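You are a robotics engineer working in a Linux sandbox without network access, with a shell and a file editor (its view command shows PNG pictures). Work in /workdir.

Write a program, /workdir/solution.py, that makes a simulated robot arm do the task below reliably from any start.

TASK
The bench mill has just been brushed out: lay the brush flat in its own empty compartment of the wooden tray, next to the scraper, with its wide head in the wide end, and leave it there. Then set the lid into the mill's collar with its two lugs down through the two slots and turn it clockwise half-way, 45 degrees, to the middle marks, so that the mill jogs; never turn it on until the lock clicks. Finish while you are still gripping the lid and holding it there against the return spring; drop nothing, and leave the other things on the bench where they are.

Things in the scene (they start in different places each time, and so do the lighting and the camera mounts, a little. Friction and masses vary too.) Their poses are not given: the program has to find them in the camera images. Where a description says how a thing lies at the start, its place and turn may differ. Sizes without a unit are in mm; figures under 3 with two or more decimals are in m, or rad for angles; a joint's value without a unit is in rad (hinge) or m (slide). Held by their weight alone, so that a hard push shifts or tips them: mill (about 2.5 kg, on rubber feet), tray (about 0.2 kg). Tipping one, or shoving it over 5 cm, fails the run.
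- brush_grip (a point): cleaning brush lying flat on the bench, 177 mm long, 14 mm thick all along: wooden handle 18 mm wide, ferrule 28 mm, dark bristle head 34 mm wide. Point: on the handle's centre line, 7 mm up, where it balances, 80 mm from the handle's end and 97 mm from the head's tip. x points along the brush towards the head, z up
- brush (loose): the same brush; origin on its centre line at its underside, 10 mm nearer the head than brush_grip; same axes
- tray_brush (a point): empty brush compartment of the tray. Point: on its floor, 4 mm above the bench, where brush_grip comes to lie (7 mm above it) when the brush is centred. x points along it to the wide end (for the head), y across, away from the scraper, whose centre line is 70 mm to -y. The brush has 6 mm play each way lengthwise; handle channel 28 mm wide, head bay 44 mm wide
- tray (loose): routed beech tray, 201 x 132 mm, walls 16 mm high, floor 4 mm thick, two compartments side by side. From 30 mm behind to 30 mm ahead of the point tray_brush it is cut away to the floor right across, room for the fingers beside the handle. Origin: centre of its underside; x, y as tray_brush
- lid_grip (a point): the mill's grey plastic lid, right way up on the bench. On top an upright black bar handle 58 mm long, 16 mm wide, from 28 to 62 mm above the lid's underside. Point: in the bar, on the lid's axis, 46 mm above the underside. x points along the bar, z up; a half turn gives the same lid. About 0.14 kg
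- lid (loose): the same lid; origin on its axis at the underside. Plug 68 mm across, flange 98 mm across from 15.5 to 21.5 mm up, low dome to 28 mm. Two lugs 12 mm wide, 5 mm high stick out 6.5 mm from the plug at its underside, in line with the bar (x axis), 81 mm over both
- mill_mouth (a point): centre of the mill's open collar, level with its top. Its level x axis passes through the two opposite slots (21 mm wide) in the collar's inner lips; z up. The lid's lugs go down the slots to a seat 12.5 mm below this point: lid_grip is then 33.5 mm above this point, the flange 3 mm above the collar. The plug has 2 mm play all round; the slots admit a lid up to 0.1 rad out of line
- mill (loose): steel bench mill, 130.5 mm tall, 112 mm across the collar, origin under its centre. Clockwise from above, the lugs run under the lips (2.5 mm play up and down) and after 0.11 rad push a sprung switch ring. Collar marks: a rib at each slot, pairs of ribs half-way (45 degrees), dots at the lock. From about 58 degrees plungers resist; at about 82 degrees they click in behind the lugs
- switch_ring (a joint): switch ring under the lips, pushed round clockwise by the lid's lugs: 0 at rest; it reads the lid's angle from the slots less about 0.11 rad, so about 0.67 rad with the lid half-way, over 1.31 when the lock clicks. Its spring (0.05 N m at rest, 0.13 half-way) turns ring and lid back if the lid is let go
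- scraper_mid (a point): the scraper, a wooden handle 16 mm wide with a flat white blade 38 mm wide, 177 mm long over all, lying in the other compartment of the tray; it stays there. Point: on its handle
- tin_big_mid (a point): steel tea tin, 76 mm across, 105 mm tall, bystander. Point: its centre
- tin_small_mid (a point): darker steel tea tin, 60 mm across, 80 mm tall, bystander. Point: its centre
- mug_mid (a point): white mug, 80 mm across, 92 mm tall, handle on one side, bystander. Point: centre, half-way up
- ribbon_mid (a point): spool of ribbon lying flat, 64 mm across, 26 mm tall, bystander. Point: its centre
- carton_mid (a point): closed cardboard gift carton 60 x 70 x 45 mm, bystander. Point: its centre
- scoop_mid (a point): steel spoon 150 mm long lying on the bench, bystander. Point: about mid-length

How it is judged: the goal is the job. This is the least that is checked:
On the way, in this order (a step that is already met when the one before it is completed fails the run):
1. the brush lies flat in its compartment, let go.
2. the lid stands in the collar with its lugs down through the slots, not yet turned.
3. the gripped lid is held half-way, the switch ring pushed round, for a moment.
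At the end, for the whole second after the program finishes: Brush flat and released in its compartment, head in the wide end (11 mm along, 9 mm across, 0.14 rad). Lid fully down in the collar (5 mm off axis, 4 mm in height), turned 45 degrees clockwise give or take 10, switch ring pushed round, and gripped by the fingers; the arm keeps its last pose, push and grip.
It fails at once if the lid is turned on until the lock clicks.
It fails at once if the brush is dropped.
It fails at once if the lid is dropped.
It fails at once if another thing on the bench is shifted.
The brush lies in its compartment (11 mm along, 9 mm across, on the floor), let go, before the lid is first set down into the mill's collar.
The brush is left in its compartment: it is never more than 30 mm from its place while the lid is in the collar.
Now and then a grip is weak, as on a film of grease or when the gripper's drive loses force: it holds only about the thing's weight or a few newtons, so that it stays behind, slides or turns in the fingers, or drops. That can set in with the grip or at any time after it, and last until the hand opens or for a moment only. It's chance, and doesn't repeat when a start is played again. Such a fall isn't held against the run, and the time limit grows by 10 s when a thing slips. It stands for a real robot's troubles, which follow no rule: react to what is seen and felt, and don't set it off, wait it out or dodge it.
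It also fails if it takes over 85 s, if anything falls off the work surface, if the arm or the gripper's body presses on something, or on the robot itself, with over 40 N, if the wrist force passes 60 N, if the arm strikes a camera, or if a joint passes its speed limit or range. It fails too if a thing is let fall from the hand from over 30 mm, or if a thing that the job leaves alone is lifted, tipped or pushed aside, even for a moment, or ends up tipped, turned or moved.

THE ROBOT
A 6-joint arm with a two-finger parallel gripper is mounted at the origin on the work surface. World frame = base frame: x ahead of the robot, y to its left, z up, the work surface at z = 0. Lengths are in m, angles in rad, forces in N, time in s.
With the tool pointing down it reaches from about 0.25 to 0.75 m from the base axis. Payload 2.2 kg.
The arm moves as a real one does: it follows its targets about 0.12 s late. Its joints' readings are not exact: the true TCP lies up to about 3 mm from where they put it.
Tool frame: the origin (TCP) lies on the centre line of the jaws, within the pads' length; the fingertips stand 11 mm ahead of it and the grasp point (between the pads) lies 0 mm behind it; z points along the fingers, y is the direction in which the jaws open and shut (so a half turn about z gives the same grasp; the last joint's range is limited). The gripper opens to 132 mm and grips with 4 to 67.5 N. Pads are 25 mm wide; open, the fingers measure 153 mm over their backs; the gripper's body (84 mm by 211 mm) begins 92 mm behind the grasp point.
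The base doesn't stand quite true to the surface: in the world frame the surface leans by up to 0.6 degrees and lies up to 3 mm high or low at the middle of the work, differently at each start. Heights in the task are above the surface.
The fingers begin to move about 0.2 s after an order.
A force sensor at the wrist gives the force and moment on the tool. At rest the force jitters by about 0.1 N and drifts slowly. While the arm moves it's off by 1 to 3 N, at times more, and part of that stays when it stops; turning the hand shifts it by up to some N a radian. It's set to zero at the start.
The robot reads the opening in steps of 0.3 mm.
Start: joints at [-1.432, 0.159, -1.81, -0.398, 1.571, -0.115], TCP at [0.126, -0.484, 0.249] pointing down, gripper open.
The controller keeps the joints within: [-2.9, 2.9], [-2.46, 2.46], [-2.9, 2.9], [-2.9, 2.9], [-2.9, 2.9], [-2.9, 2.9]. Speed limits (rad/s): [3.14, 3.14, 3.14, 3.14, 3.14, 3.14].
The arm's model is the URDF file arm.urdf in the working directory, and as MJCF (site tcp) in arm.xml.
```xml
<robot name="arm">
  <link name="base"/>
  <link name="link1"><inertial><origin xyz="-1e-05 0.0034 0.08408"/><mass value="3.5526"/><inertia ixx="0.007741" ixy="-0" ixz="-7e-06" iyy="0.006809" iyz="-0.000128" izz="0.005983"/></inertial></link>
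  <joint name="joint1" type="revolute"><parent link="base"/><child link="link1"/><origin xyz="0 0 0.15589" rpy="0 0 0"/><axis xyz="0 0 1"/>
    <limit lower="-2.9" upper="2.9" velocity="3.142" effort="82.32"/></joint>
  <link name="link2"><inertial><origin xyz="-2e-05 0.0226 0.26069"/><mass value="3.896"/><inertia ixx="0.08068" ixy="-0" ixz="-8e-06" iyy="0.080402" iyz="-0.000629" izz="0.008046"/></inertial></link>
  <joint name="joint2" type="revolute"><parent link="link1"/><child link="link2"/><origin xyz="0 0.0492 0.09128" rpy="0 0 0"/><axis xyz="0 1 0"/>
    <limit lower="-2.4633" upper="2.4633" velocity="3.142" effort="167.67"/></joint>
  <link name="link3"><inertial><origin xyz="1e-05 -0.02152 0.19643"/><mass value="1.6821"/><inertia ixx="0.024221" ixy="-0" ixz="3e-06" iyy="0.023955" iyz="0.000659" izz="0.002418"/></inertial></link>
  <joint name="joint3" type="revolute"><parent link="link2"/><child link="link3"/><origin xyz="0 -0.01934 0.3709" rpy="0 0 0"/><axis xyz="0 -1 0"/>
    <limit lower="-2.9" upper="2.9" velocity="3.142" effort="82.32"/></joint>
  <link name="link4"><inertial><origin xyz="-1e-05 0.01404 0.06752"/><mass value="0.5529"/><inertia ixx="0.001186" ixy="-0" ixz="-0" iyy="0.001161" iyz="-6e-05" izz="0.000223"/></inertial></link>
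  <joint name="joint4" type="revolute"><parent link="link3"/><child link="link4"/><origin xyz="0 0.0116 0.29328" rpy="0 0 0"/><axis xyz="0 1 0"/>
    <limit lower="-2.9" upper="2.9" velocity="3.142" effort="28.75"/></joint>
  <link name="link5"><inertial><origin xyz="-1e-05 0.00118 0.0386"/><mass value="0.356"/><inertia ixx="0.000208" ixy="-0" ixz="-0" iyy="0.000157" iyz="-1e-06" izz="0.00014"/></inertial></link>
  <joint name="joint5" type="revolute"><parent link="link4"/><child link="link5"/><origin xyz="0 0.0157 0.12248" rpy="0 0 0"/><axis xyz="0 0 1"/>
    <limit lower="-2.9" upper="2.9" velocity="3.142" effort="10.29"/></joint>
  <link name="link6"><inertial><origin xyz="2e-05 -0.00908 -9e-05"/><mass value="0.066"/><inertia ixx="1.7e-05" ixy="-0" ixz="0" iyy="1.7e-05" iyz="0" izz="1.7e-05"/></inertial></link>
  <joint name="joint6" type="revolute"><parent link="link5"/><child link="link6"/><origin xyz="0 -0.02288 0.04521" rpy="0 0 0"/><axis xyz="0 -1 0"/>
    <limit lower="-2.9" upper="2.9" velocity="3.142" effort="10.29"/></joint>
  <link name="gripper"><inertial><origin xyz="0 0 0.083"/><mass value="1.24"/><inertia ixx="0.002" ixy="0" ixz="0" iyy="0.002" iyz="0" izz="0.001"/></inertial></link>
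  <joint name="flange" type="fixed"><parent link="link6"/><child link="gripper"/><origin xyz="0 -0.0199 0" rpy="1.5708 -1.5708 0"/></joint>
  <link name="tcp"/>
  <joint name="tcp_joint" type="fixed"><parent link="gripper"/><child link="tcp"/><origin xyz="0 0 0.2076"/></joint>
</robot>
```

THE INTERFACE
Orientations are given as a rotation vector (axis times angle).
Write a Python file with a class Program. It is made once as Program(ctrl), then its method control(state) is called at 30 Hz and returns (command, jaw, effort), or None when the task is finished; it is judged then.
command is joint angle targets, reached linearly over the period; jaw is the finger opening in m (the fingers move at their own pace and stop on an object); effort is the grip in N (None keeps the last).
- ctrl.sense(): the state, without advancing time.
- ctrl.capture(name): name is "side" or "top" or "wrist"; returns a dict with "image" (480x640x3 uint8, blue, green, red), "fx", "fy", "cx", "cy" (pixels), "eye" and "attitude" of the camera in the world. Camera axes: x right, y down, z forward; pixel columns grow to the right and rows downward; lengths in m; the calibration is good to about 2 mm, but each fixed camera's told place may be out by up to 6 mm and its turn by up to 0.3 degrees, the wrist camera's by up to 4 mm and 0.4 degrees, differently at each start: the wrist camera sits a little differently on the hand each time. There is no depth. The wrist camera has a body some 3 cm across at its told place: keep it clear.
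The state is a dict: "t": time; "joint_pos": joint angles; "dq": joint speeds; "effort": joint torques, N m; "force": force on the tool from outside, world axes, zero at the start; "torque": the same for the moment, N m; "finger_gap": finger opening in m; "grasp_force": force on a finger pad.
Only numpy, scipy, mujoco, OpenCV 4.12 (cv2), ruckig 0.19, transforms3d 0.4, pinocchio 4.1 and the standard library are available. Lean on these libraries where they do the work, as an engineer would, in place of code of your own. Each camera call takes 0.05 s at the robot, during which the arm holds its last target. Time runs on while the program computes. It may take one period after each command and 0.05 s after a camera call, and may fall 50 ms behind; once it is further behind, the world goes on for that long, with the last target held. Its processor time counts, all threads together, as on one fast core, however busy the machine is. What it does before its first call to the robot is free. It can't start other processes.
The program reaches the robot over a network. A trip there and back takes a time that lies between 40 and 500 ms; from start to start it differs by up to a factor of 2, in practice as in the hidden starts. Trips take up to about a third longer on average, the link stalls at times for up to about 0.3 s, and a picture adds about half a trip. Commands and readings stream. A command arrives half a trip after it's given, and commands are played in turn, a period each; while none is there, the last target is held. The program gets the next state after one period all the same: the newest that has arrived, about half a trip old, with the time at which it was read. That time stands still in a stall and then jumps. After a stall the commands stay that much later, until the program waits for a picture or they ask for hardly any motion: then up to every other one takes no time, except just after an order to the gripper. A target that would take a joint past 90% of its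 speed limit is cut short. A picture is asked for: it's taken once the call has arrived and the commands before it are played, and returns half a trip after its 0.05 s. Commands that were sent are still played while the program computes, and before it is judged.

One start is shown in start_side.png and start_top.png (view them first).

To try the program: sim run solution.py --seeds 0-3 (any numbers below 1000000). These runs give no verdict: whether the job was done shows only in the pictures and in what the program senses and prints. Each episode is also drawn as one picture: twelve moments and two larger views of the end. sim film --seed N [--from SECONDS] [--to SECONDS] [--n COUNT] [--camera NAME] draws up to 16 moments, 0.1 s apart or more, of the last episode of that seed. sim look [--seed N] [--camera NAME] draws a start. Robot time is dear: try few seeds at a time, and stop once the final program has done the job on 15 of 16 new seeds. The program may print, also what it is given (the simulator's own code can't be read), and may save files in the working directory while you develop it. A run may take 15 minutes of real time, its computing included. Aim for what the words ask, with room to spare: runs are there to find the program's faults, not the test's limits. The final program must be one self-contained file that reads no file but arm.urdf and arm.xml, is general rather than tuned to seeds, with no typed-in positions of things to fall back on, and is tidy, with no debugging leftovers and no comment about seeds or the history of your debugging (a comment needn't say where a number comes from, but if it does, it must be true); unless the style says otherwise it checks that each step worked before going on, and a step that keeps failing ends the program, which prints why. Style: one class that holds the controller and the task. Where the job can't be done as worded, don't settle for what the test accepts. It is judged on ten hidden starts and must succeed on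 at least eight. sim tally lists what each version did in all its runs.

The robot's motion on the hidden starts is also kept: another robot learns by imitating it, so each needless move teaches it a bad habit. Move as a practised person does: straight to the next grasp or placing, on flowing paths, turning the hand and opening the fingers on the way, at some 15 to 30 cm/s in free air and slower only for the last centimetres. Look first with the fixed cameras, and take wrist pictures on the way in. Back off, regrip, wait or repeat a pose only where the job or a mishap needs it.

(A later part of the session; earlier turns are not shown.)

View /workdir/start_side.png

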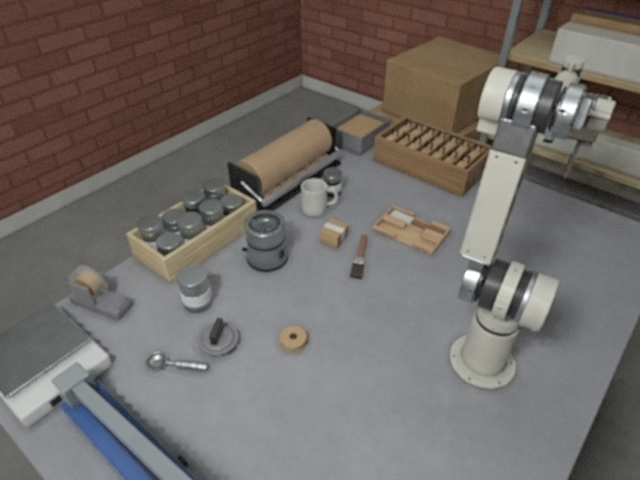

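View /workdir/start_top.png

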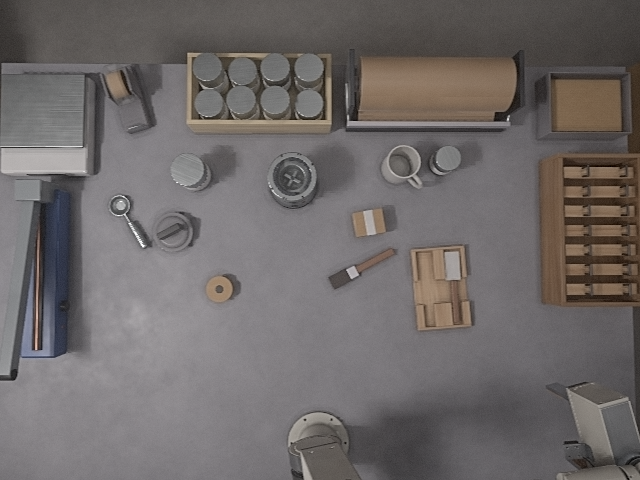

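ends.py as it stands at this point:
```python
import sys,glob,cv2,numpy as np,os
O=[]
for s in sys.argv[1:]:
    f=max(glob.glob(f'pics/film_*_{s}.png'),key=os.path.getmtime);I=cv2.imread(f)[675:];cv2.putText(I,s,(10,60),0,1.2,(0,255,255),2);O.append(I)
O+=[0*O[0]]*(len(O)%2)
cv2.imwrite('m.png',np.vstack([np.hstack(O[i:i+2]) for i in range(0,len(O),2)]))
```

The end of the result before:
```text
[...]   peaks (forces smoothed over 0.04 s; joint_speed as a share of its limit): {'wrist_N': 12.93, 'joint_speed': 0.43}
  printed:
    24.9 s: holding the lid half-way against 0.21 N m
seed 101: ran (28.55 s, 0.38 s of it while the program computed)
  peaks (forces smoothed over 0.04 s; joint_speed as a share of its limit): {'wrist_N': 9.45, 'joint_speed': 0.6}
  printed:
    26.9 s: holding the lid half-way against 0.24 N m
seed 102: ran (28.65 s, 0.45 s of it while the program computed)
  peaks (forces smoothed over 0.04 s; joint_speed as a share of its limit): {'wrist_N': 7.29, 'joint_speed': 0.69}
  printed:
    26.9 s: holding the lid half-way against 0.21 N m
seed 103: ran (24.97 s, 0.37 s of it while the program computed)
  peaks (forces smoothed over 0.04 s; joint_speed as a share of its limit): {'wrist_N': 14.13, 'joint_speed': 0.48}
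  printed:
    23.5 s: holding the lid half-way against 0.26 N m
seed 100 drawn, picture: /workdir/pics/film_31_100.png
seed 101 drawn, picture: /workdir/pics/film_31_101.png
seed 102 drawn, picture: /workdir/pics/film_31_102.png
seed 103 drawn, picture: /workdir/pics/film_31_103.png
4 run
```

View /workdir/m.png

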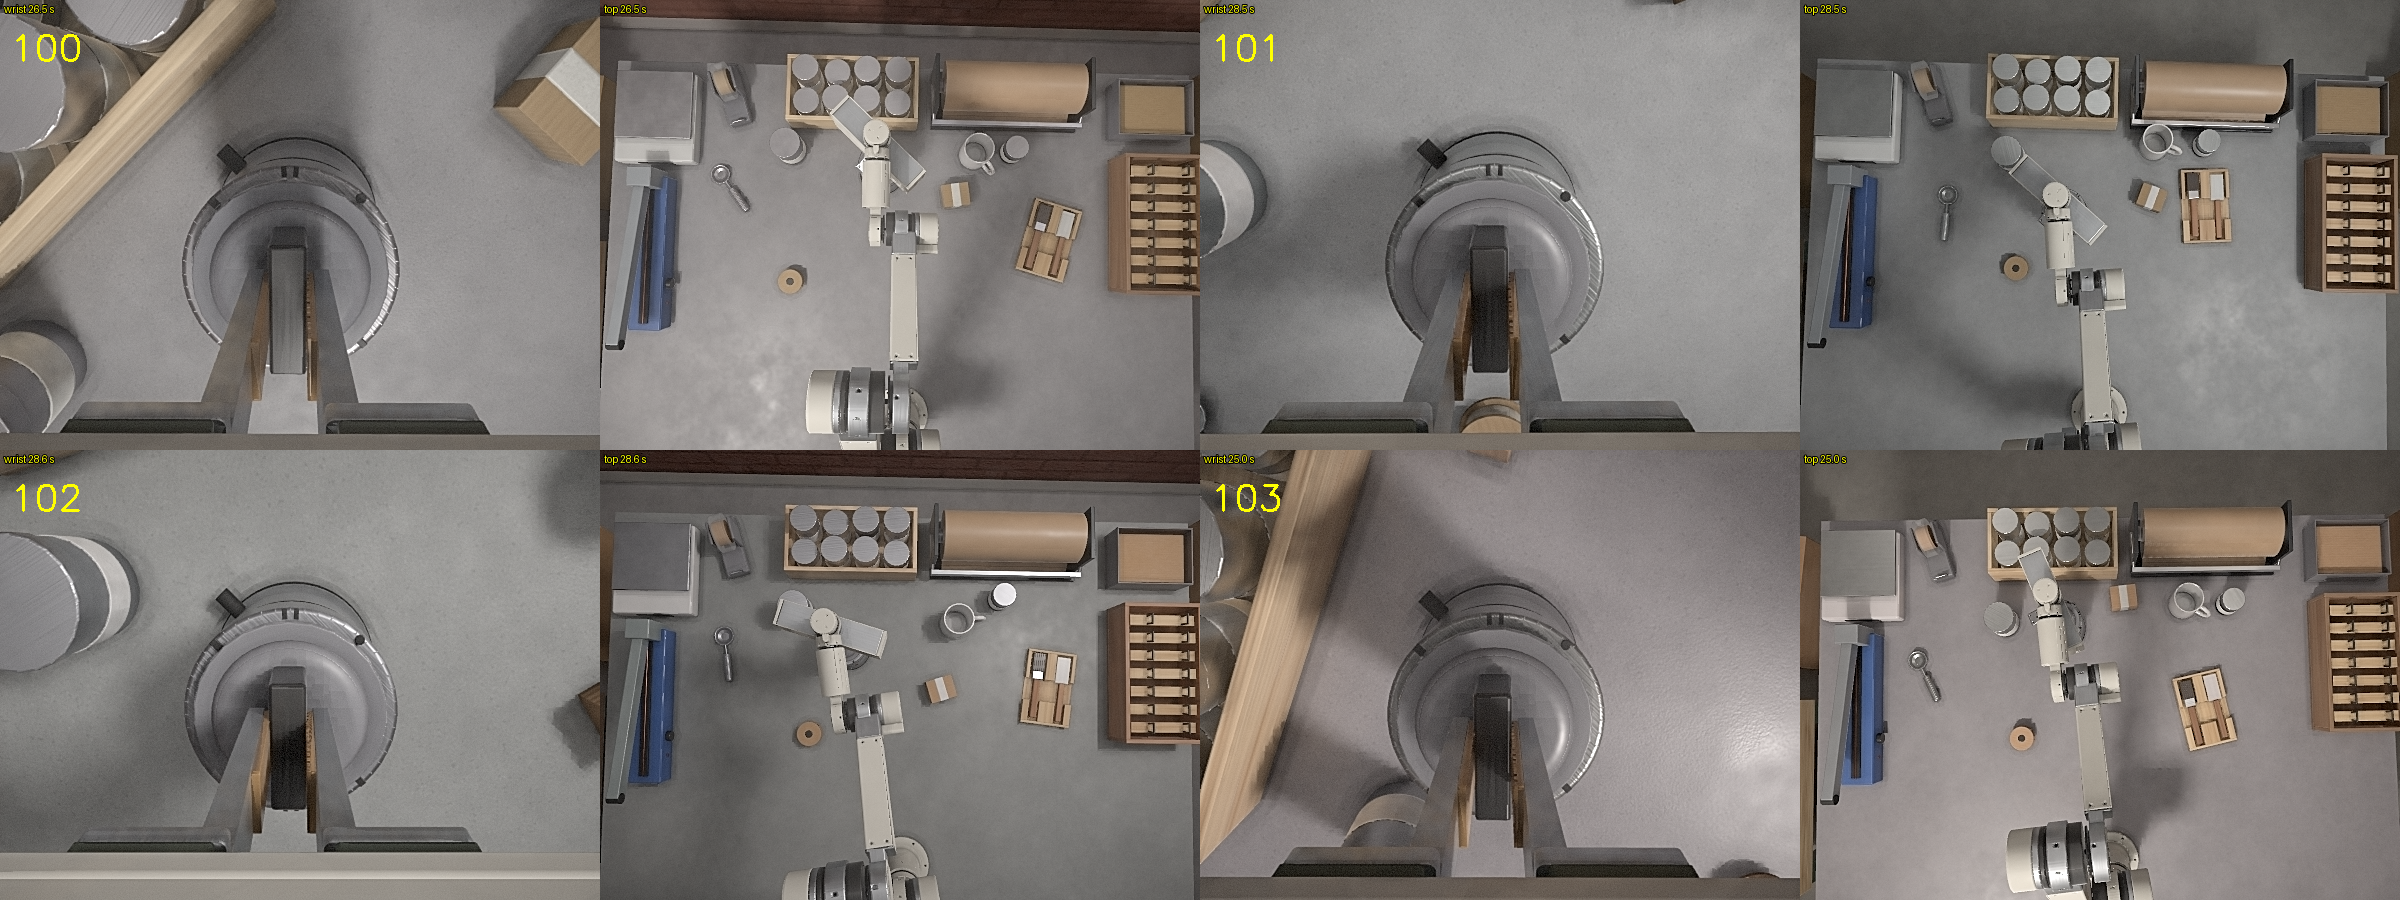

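```bash
cd /workdir && sim run solution.py --seeds 104-109 | grep -v drawn; python3 ends.py 104 105 106 107 108 109; sim tally | tail -3
```

View /workdir/m.png

```text
seed 104: ran (27.82 s, 0.44 s of it while the program computed)
  peaks (forces smoothed over 0.04 s; joint_speed as a share of its limit): {'wrist_N': 9.13, 'joint_speed': 0.5}
  printed:
    26.2 s: holding the lid half-way against 0.14 N m
seed 105: ran (27.37 s, 0.6 s of it while the program computed)
  peaks (forces smoothed over 0.04 s; joint_speed as a share of its limit): {'wrist_N': 13.9, 'joint_speed': 0.57}
  printed:
    25.7 s: holding the lid half-way against 0.24 N m
seed 106: ran (30.28 s, 0.42 s of it while the program computed)
  peaks (forces smoothed over 0.04 s; joint_speed as a share of its limit): {'wrist_N': 16.92, 'joint_speed': 0.27}
  printed:
    28.6 s: holding the lid half-way against 0.29 N m
seed 107: ran (26.3 s, 0.42 s of it while the program computed)
  peaks (forces smoothed over 0.04 s; joint_speed as a share of its limit): {'wrist_N': 16.01, 'joint_speed': 0.61}
  printed:
    24.7 s: holding the lid half-way against 0.22 N m
seed 108: ran (27.47 s, 0.49 s of it while the program computed)
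  peaks (forces smoothed over 0.04 s; joint_speed as a share of its limit): {'wrist_N': 9.94, 'joint_speed': 0.59}
  printed:
    25.9 s: holding the lid half-way against 0.11 N m
seed 109: ran (28.52 s, 0.56 s of it while the program computed)
  peaks (forces smoothed over 0.04 s; joint_speed as a share of its limit): {'wrist_N': 13.69, 'joint_speed': 0.56}
  printed:
    26.9 s: holding the lid half-way against 0.28 N m
6 run
version 19, dev.py: 1 runs, on seeds 63; peak wrist force 31 N, highest fall 17 mm, largest shift of a thing to be left alone 0 mm
version 20, dev.py: 1 runs, on seeds 65; peak wrist force 10 N, highest fall 0 mm, largest shift of a thing to be left alone 0 mm
version 21, solution.py as it stands: 10 runs, on seeds 100-109; peak wrist force 17 N, highest fall 0 mm, largest shift of a thing to be left alone 0 mm
```

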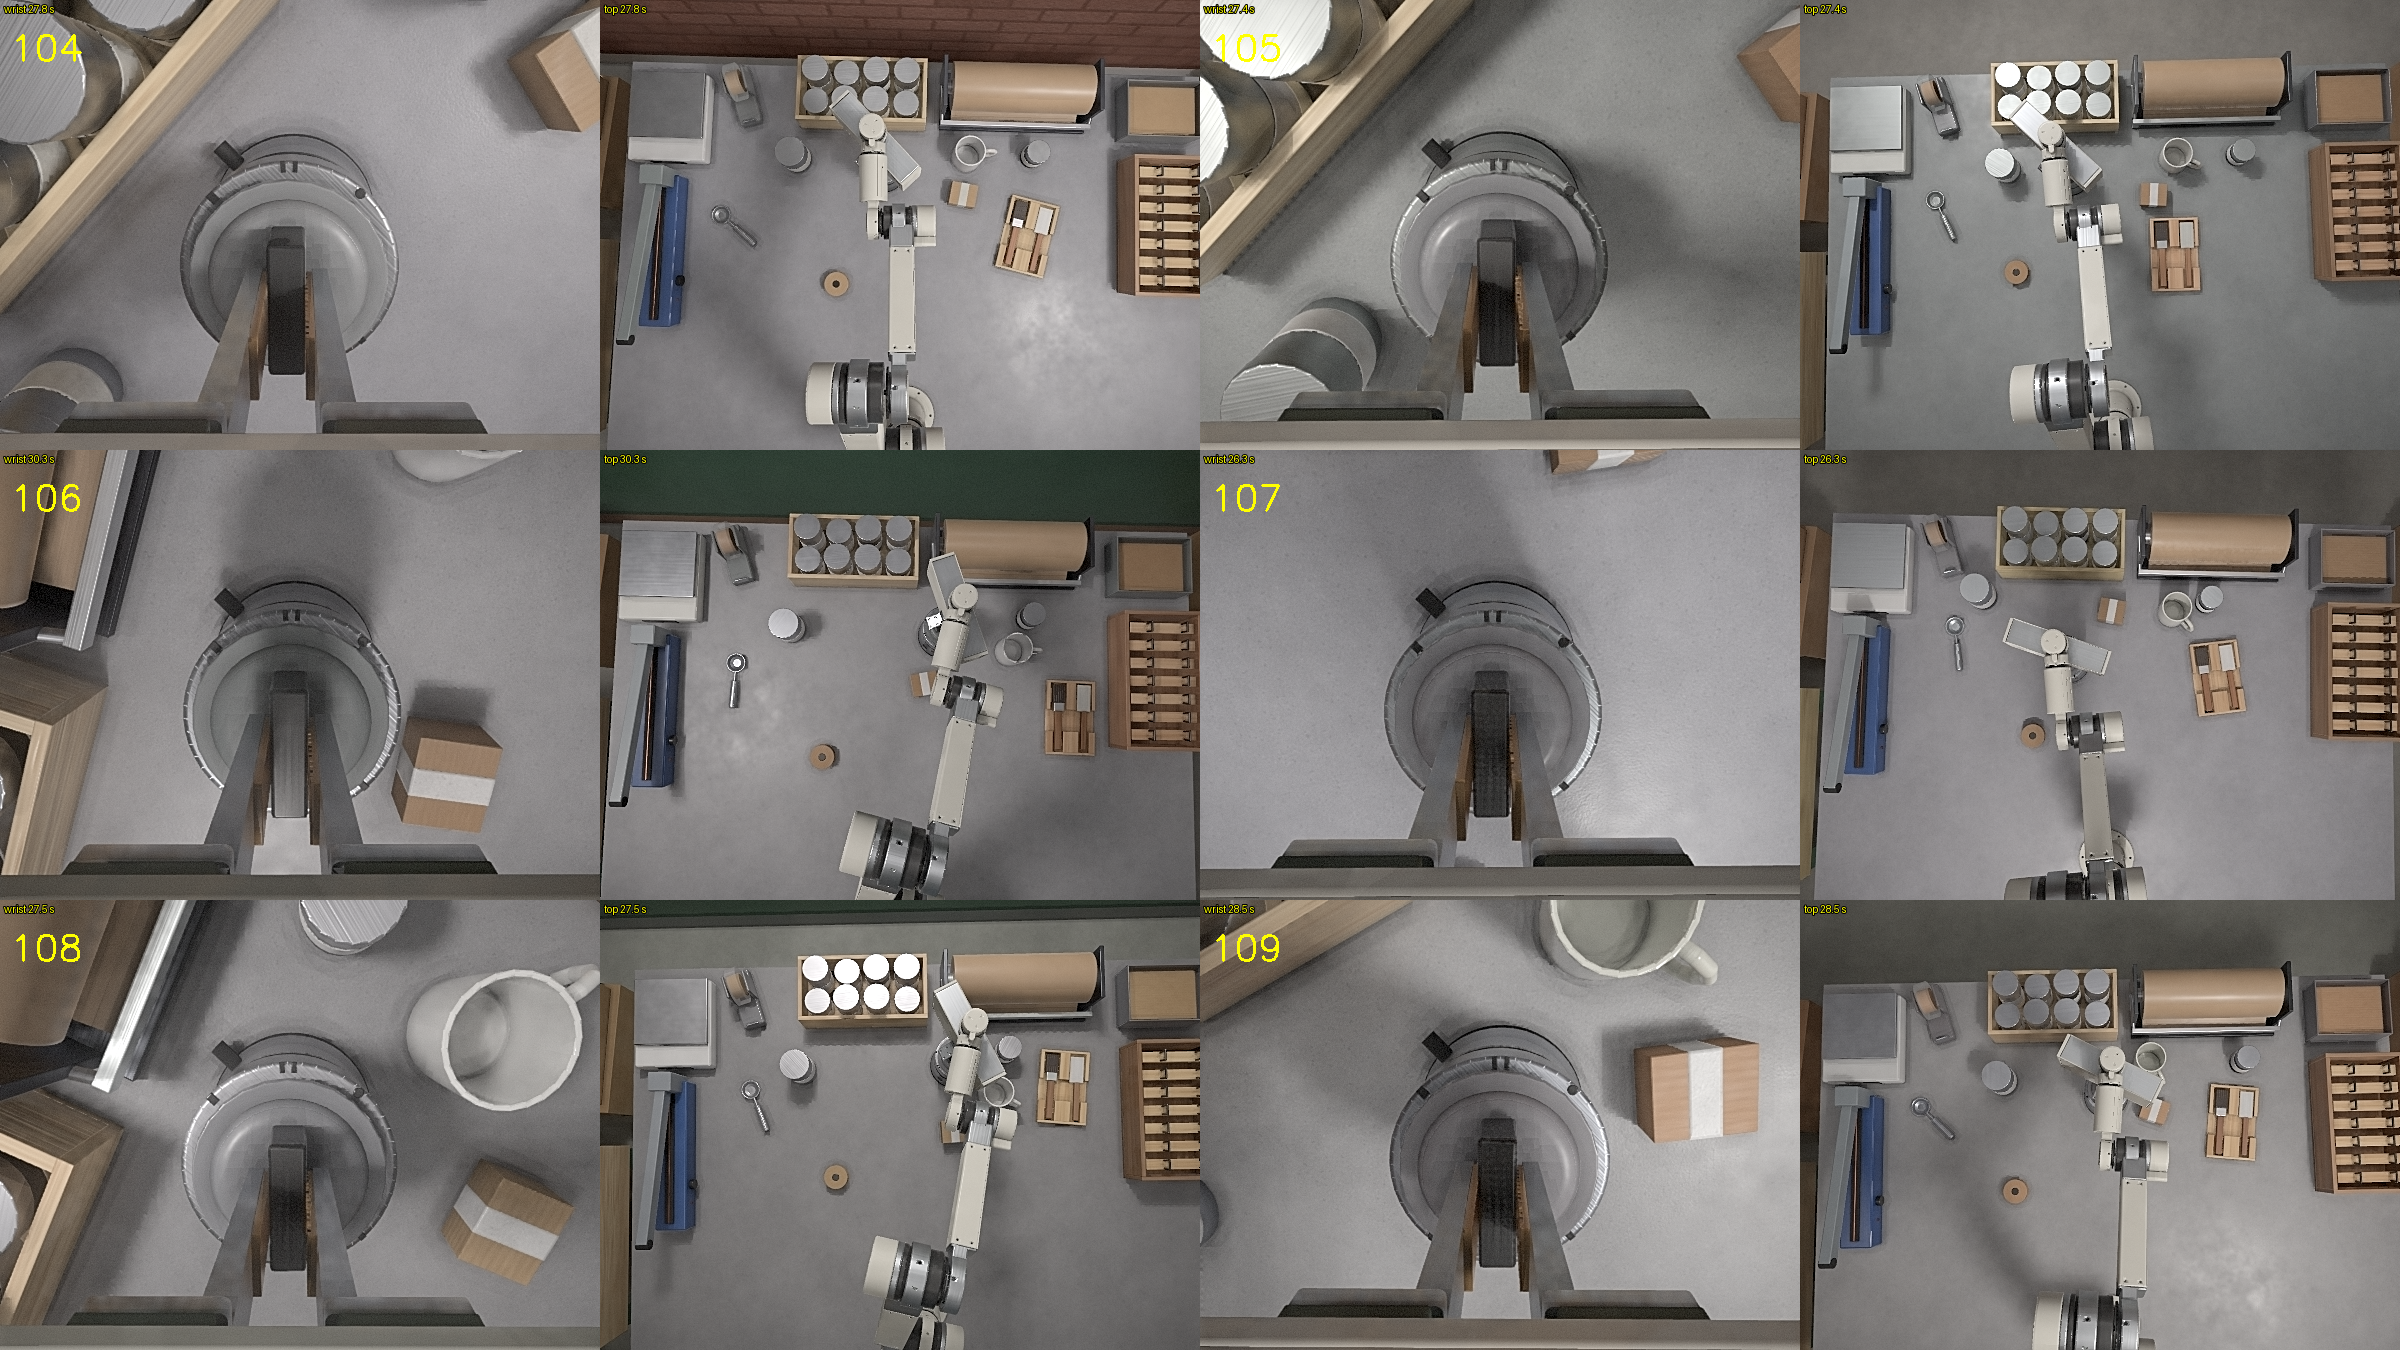

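```bash
cd /workdir && sim run solution.py --seeds 110-115 | grep -v drawn; python3 ends.py 110 111 112 113 114 115; sim tally | tail -14
```

View /workdir/m.png

```text
seed 110: ran (27.22 s, 0.43 s of it while the program computed)
  peaks (forces smoothed over 0.04 s; joint_speed as a share of its limit): {'wrist_N': 11.08, 'joint_speed': 0.39}
  printed:
    25.7 s: holding the lid half-way against 0.22 N m
seed 111: ran (26.22 s, 0.43 s of it while the program computed)
  peaks (forces smoothed over 0.04 s; joint_speed as a share of its limit): {'wrist_N': 15.44, 'joint_speed': 0.46}
  printed:
    24.6 s: holding the lid half-way against 0.25 N m
seed 112: ran (28.15 s, 1.24 s of it while the program computed)
  peaks (forces smoothed over 0.04 s; joint_speed as a share of its limit): {'wrist_N': 10.32, 'joint_speed': 0.65}
  printed:
    26.5 s: holding the lid half-way against 0.12 N m
seed 113: ran (42.53 s, 0.54 s of it while the program computed)
  peaks (forces smoothed over 0.04 s; joint_speed as a share of its limit): {'wrist_N': 10.45, 'joint_speed': 0.3}
  printed:
    21.1 s: lost the lid on the way
    40.9 s: holding the lid half-way against 0.27 N m
seed 114: ran (27.32 s, 0.47 s of it while the program computed)
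  peaks (forces smoothed over 0.04 s; joint_speed as a share of its limit): {'wrist_N': 8.06, 'joint_speed': 0.62}
  printed:
    25.8 s: holding the lid half-way against 0.15 N m
seed 115: ran (30.06 s, 0.45 s of it while the program computed)
  peaks (forces smoothed over 0.04 s; joint_speed as a share of its limit): {'wrist_N': 16.23, 'joint_speed': 0.44}
  printed:
    28.4 s: holding the lid half-way against 0.25 N m
6 run
versions 1-9: 12 runs
version 10, dev.py: 2 runs, on seeds 7,16; peak wrist force 22 N, highest fall 1 mm, largest shift of a thing to be left alone 1 mm
version 11, dev.py: 4 runs, on seeds 16,19,39,41; peak wrist force 18 N, highest fall 0 mm, largest shift of a thing to be left alone 0 mm
version 12, dev.py: 1 runs, on seeds 60; peak wrist force 8 N, highest fall 1 mm, largest shift of a thing to be left alone 0 mm
version 13, dev.py: 1 runs, on seeds 61; peak wrist force 16 N, highest fall 78 mm, largest shift of a thing to be left alone 0 mm
version 14, dev.py: 1 runs, on seeds 62; peak wrist force 15 N, highest fall 11 mm, largest shift of a thing to be left alone 0 mm
version 15, dev.py: 1 runs, on seeds 63; peak wrist force 33 N, highest fall 68 mm, largest shift of a thing to be left alone 0 mm
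version 16, dev.py: 1 runs, on seeds 64; peak wrist force 24 N, highest fall 4 mm, largest shift of a thing to be left alone 0 mm
version 17, dev.py: 1 runs, on seeds 63; peak wrist force 24 N, highest fall 15 mm, largest shift of a thing to be left alone 0 mm
version 18, dev.py: 1 runs, on seeds 64; peak wrist force 19 N, highest fall 0 mm, largest shift of a thing to be left alone 0 mm
version 19, dev.py: 1 runs, on seeds 63; peak wrist force 31 N, highest fall 17 mm, largest shift of a thing to be left alone 0 mm
version 20, dev.py: 1 runs, on seeds 65; peak wrist force 10 N, highest fall 0 mm, largest shift of a thing to be left alone 0 mm
version 21, solution.py as it stands: 16 runs, on seeds 100-115; peak wrist force 17 N, highest fall 0 mm, largest shift of a thing to be left alone 0 mm
```

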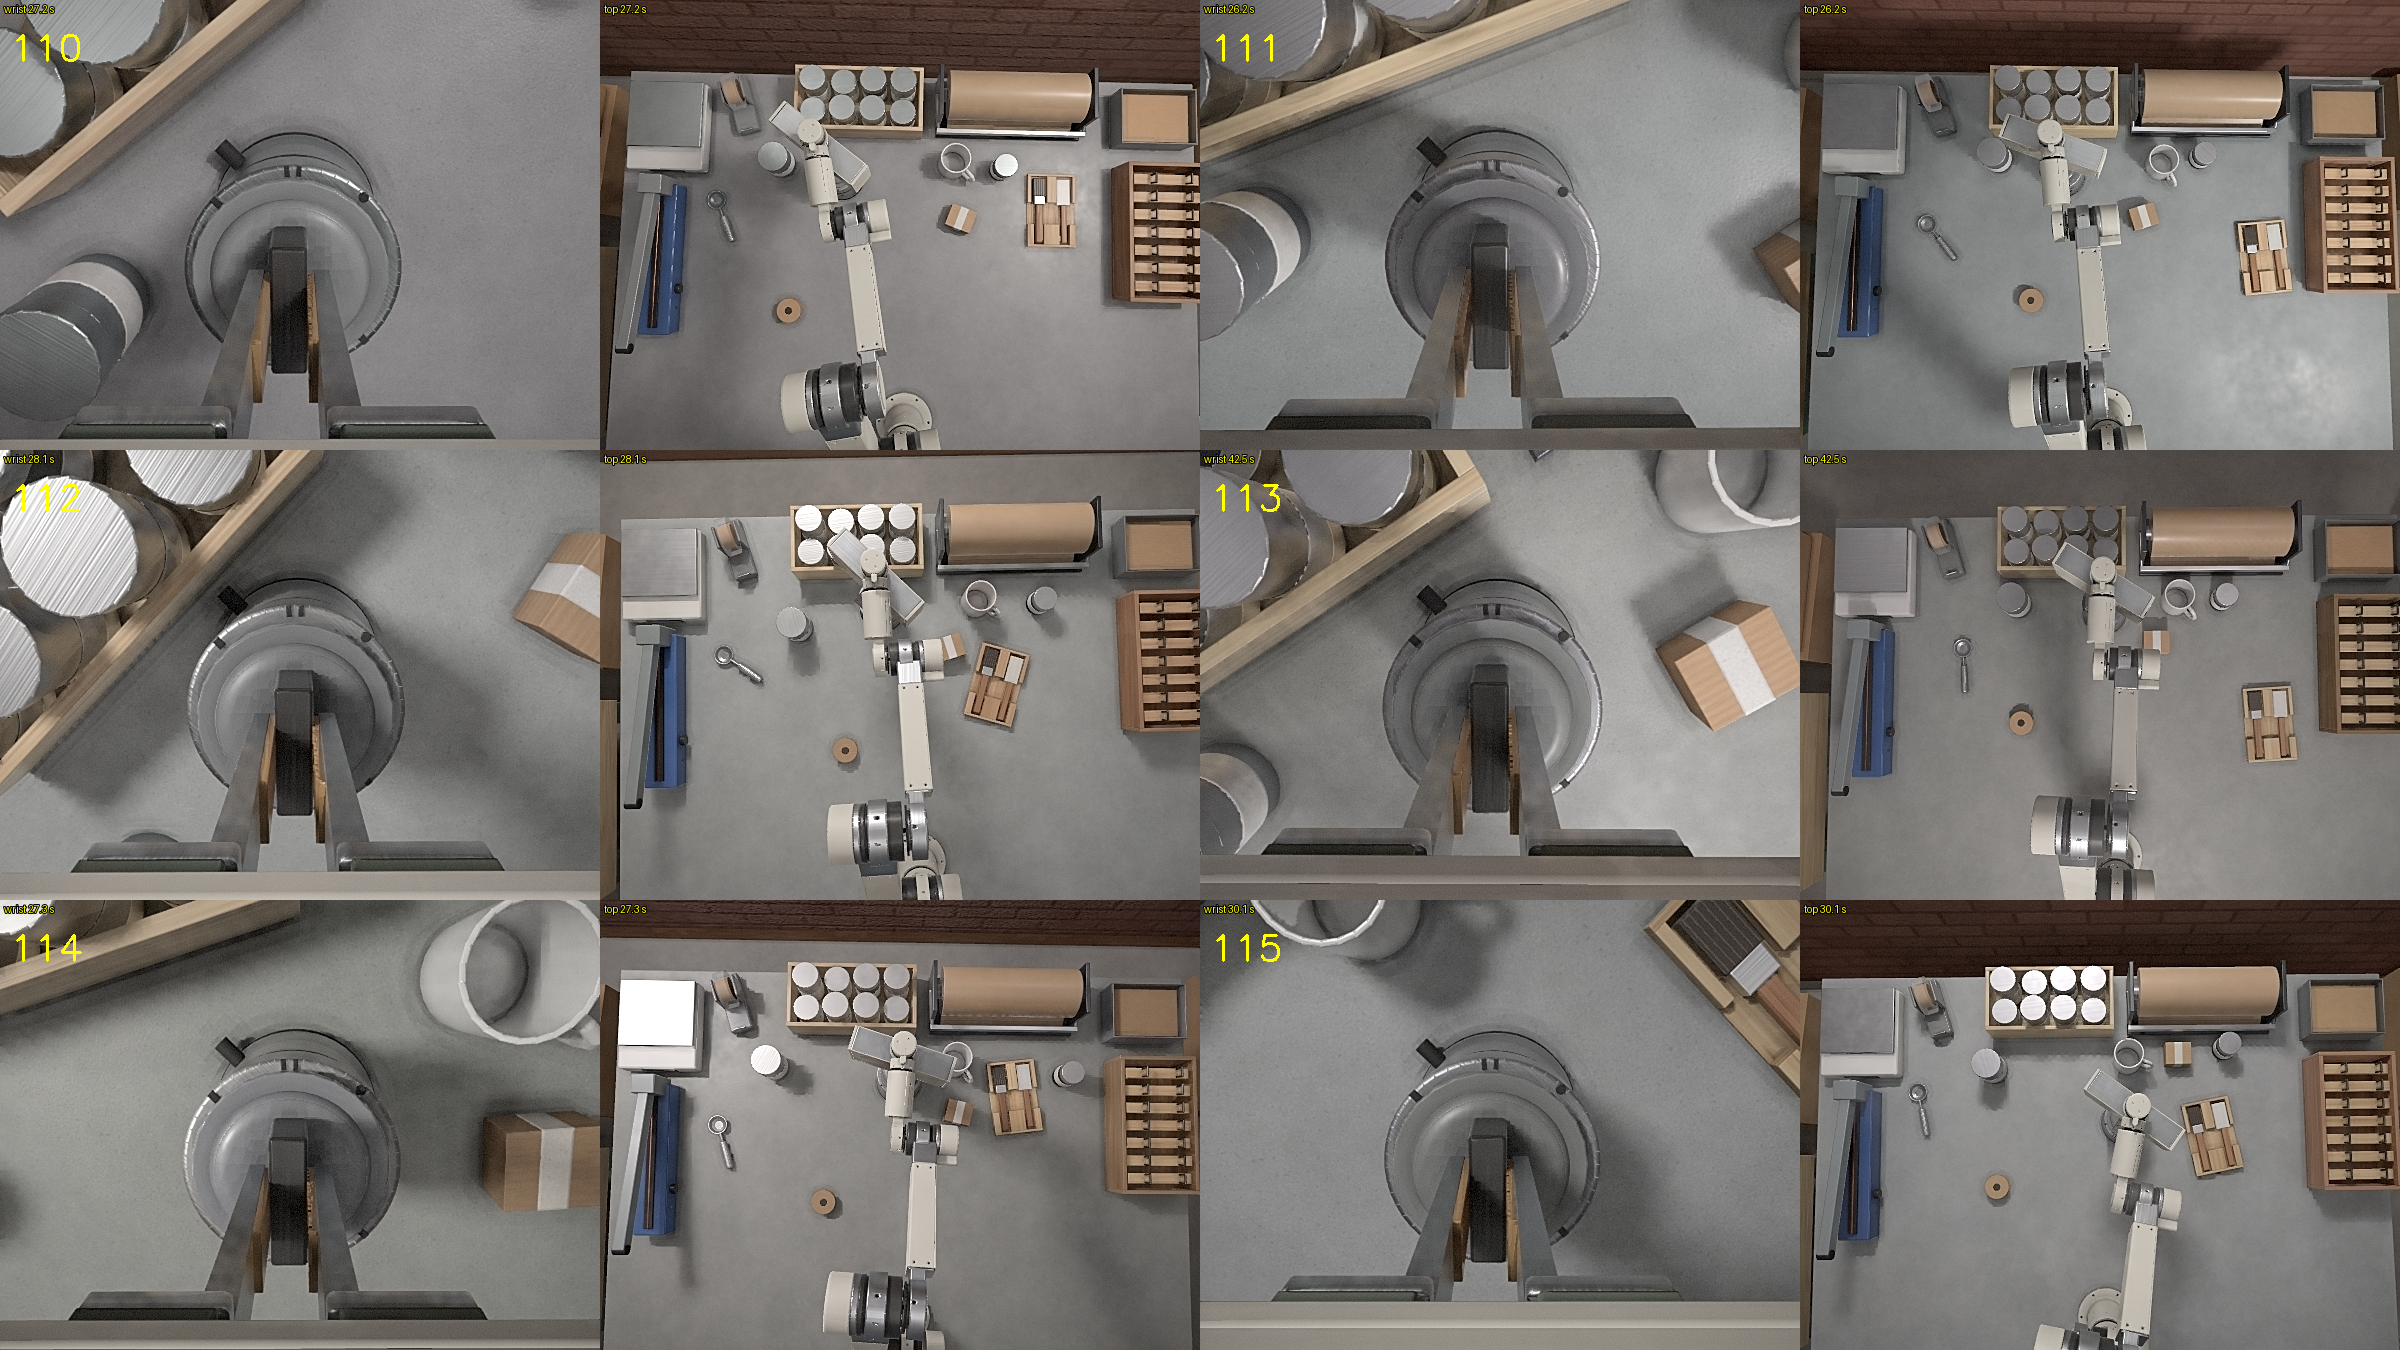

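```bash
cd /workdir && sim film --seed 113 --from 19 --to 34 --n 16 --camera top; sim film --seed 113 --from 19 --to 22.5 --n 16 --camera wrist; ls -t pics | head -3; grep -n -i "seed\|debug\|TODO" solution.py; grep -n "open(\|from_xml" solution.py; wc -l solution.py
```

```text
picture: /workdir/pics/part_2_113.png
picture: /workdir/pics/part_3_113.png
part_3_113.png
part_2_113.png
film_43_115.png
447:        self.model = mujoco.MjModel.from_xml_path("arm.xml")
1018 solution.py
```

View /workdir/pics/part_2_113.png

View /workdir/pics/part_3_113.png

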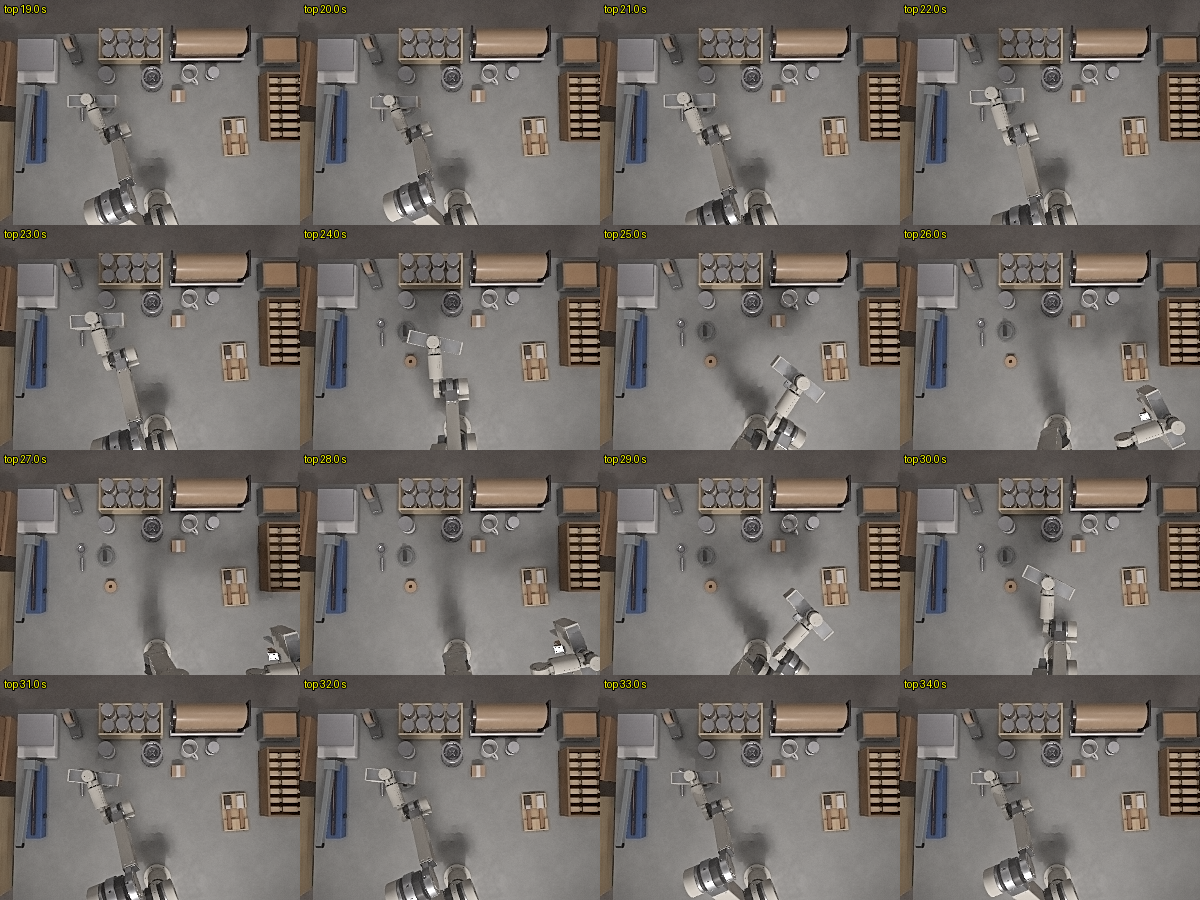

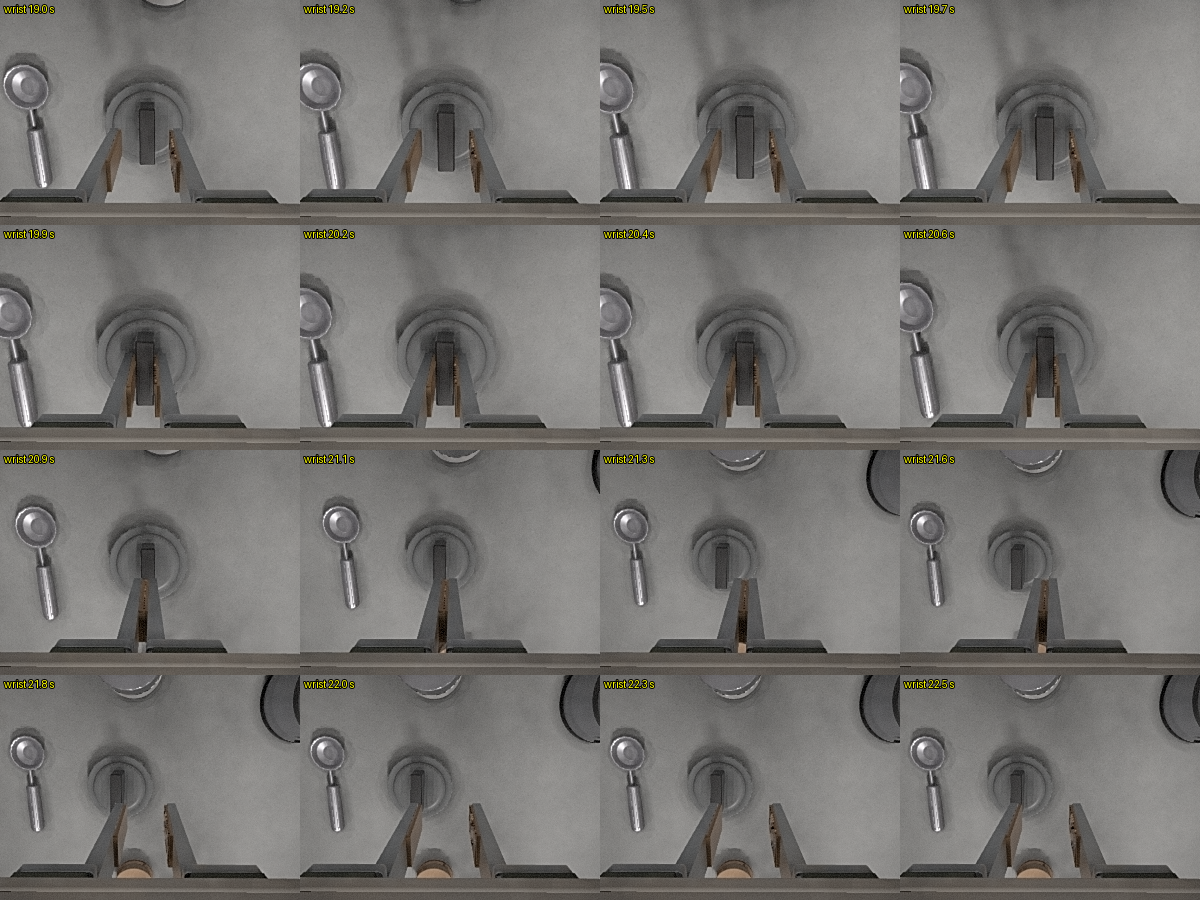

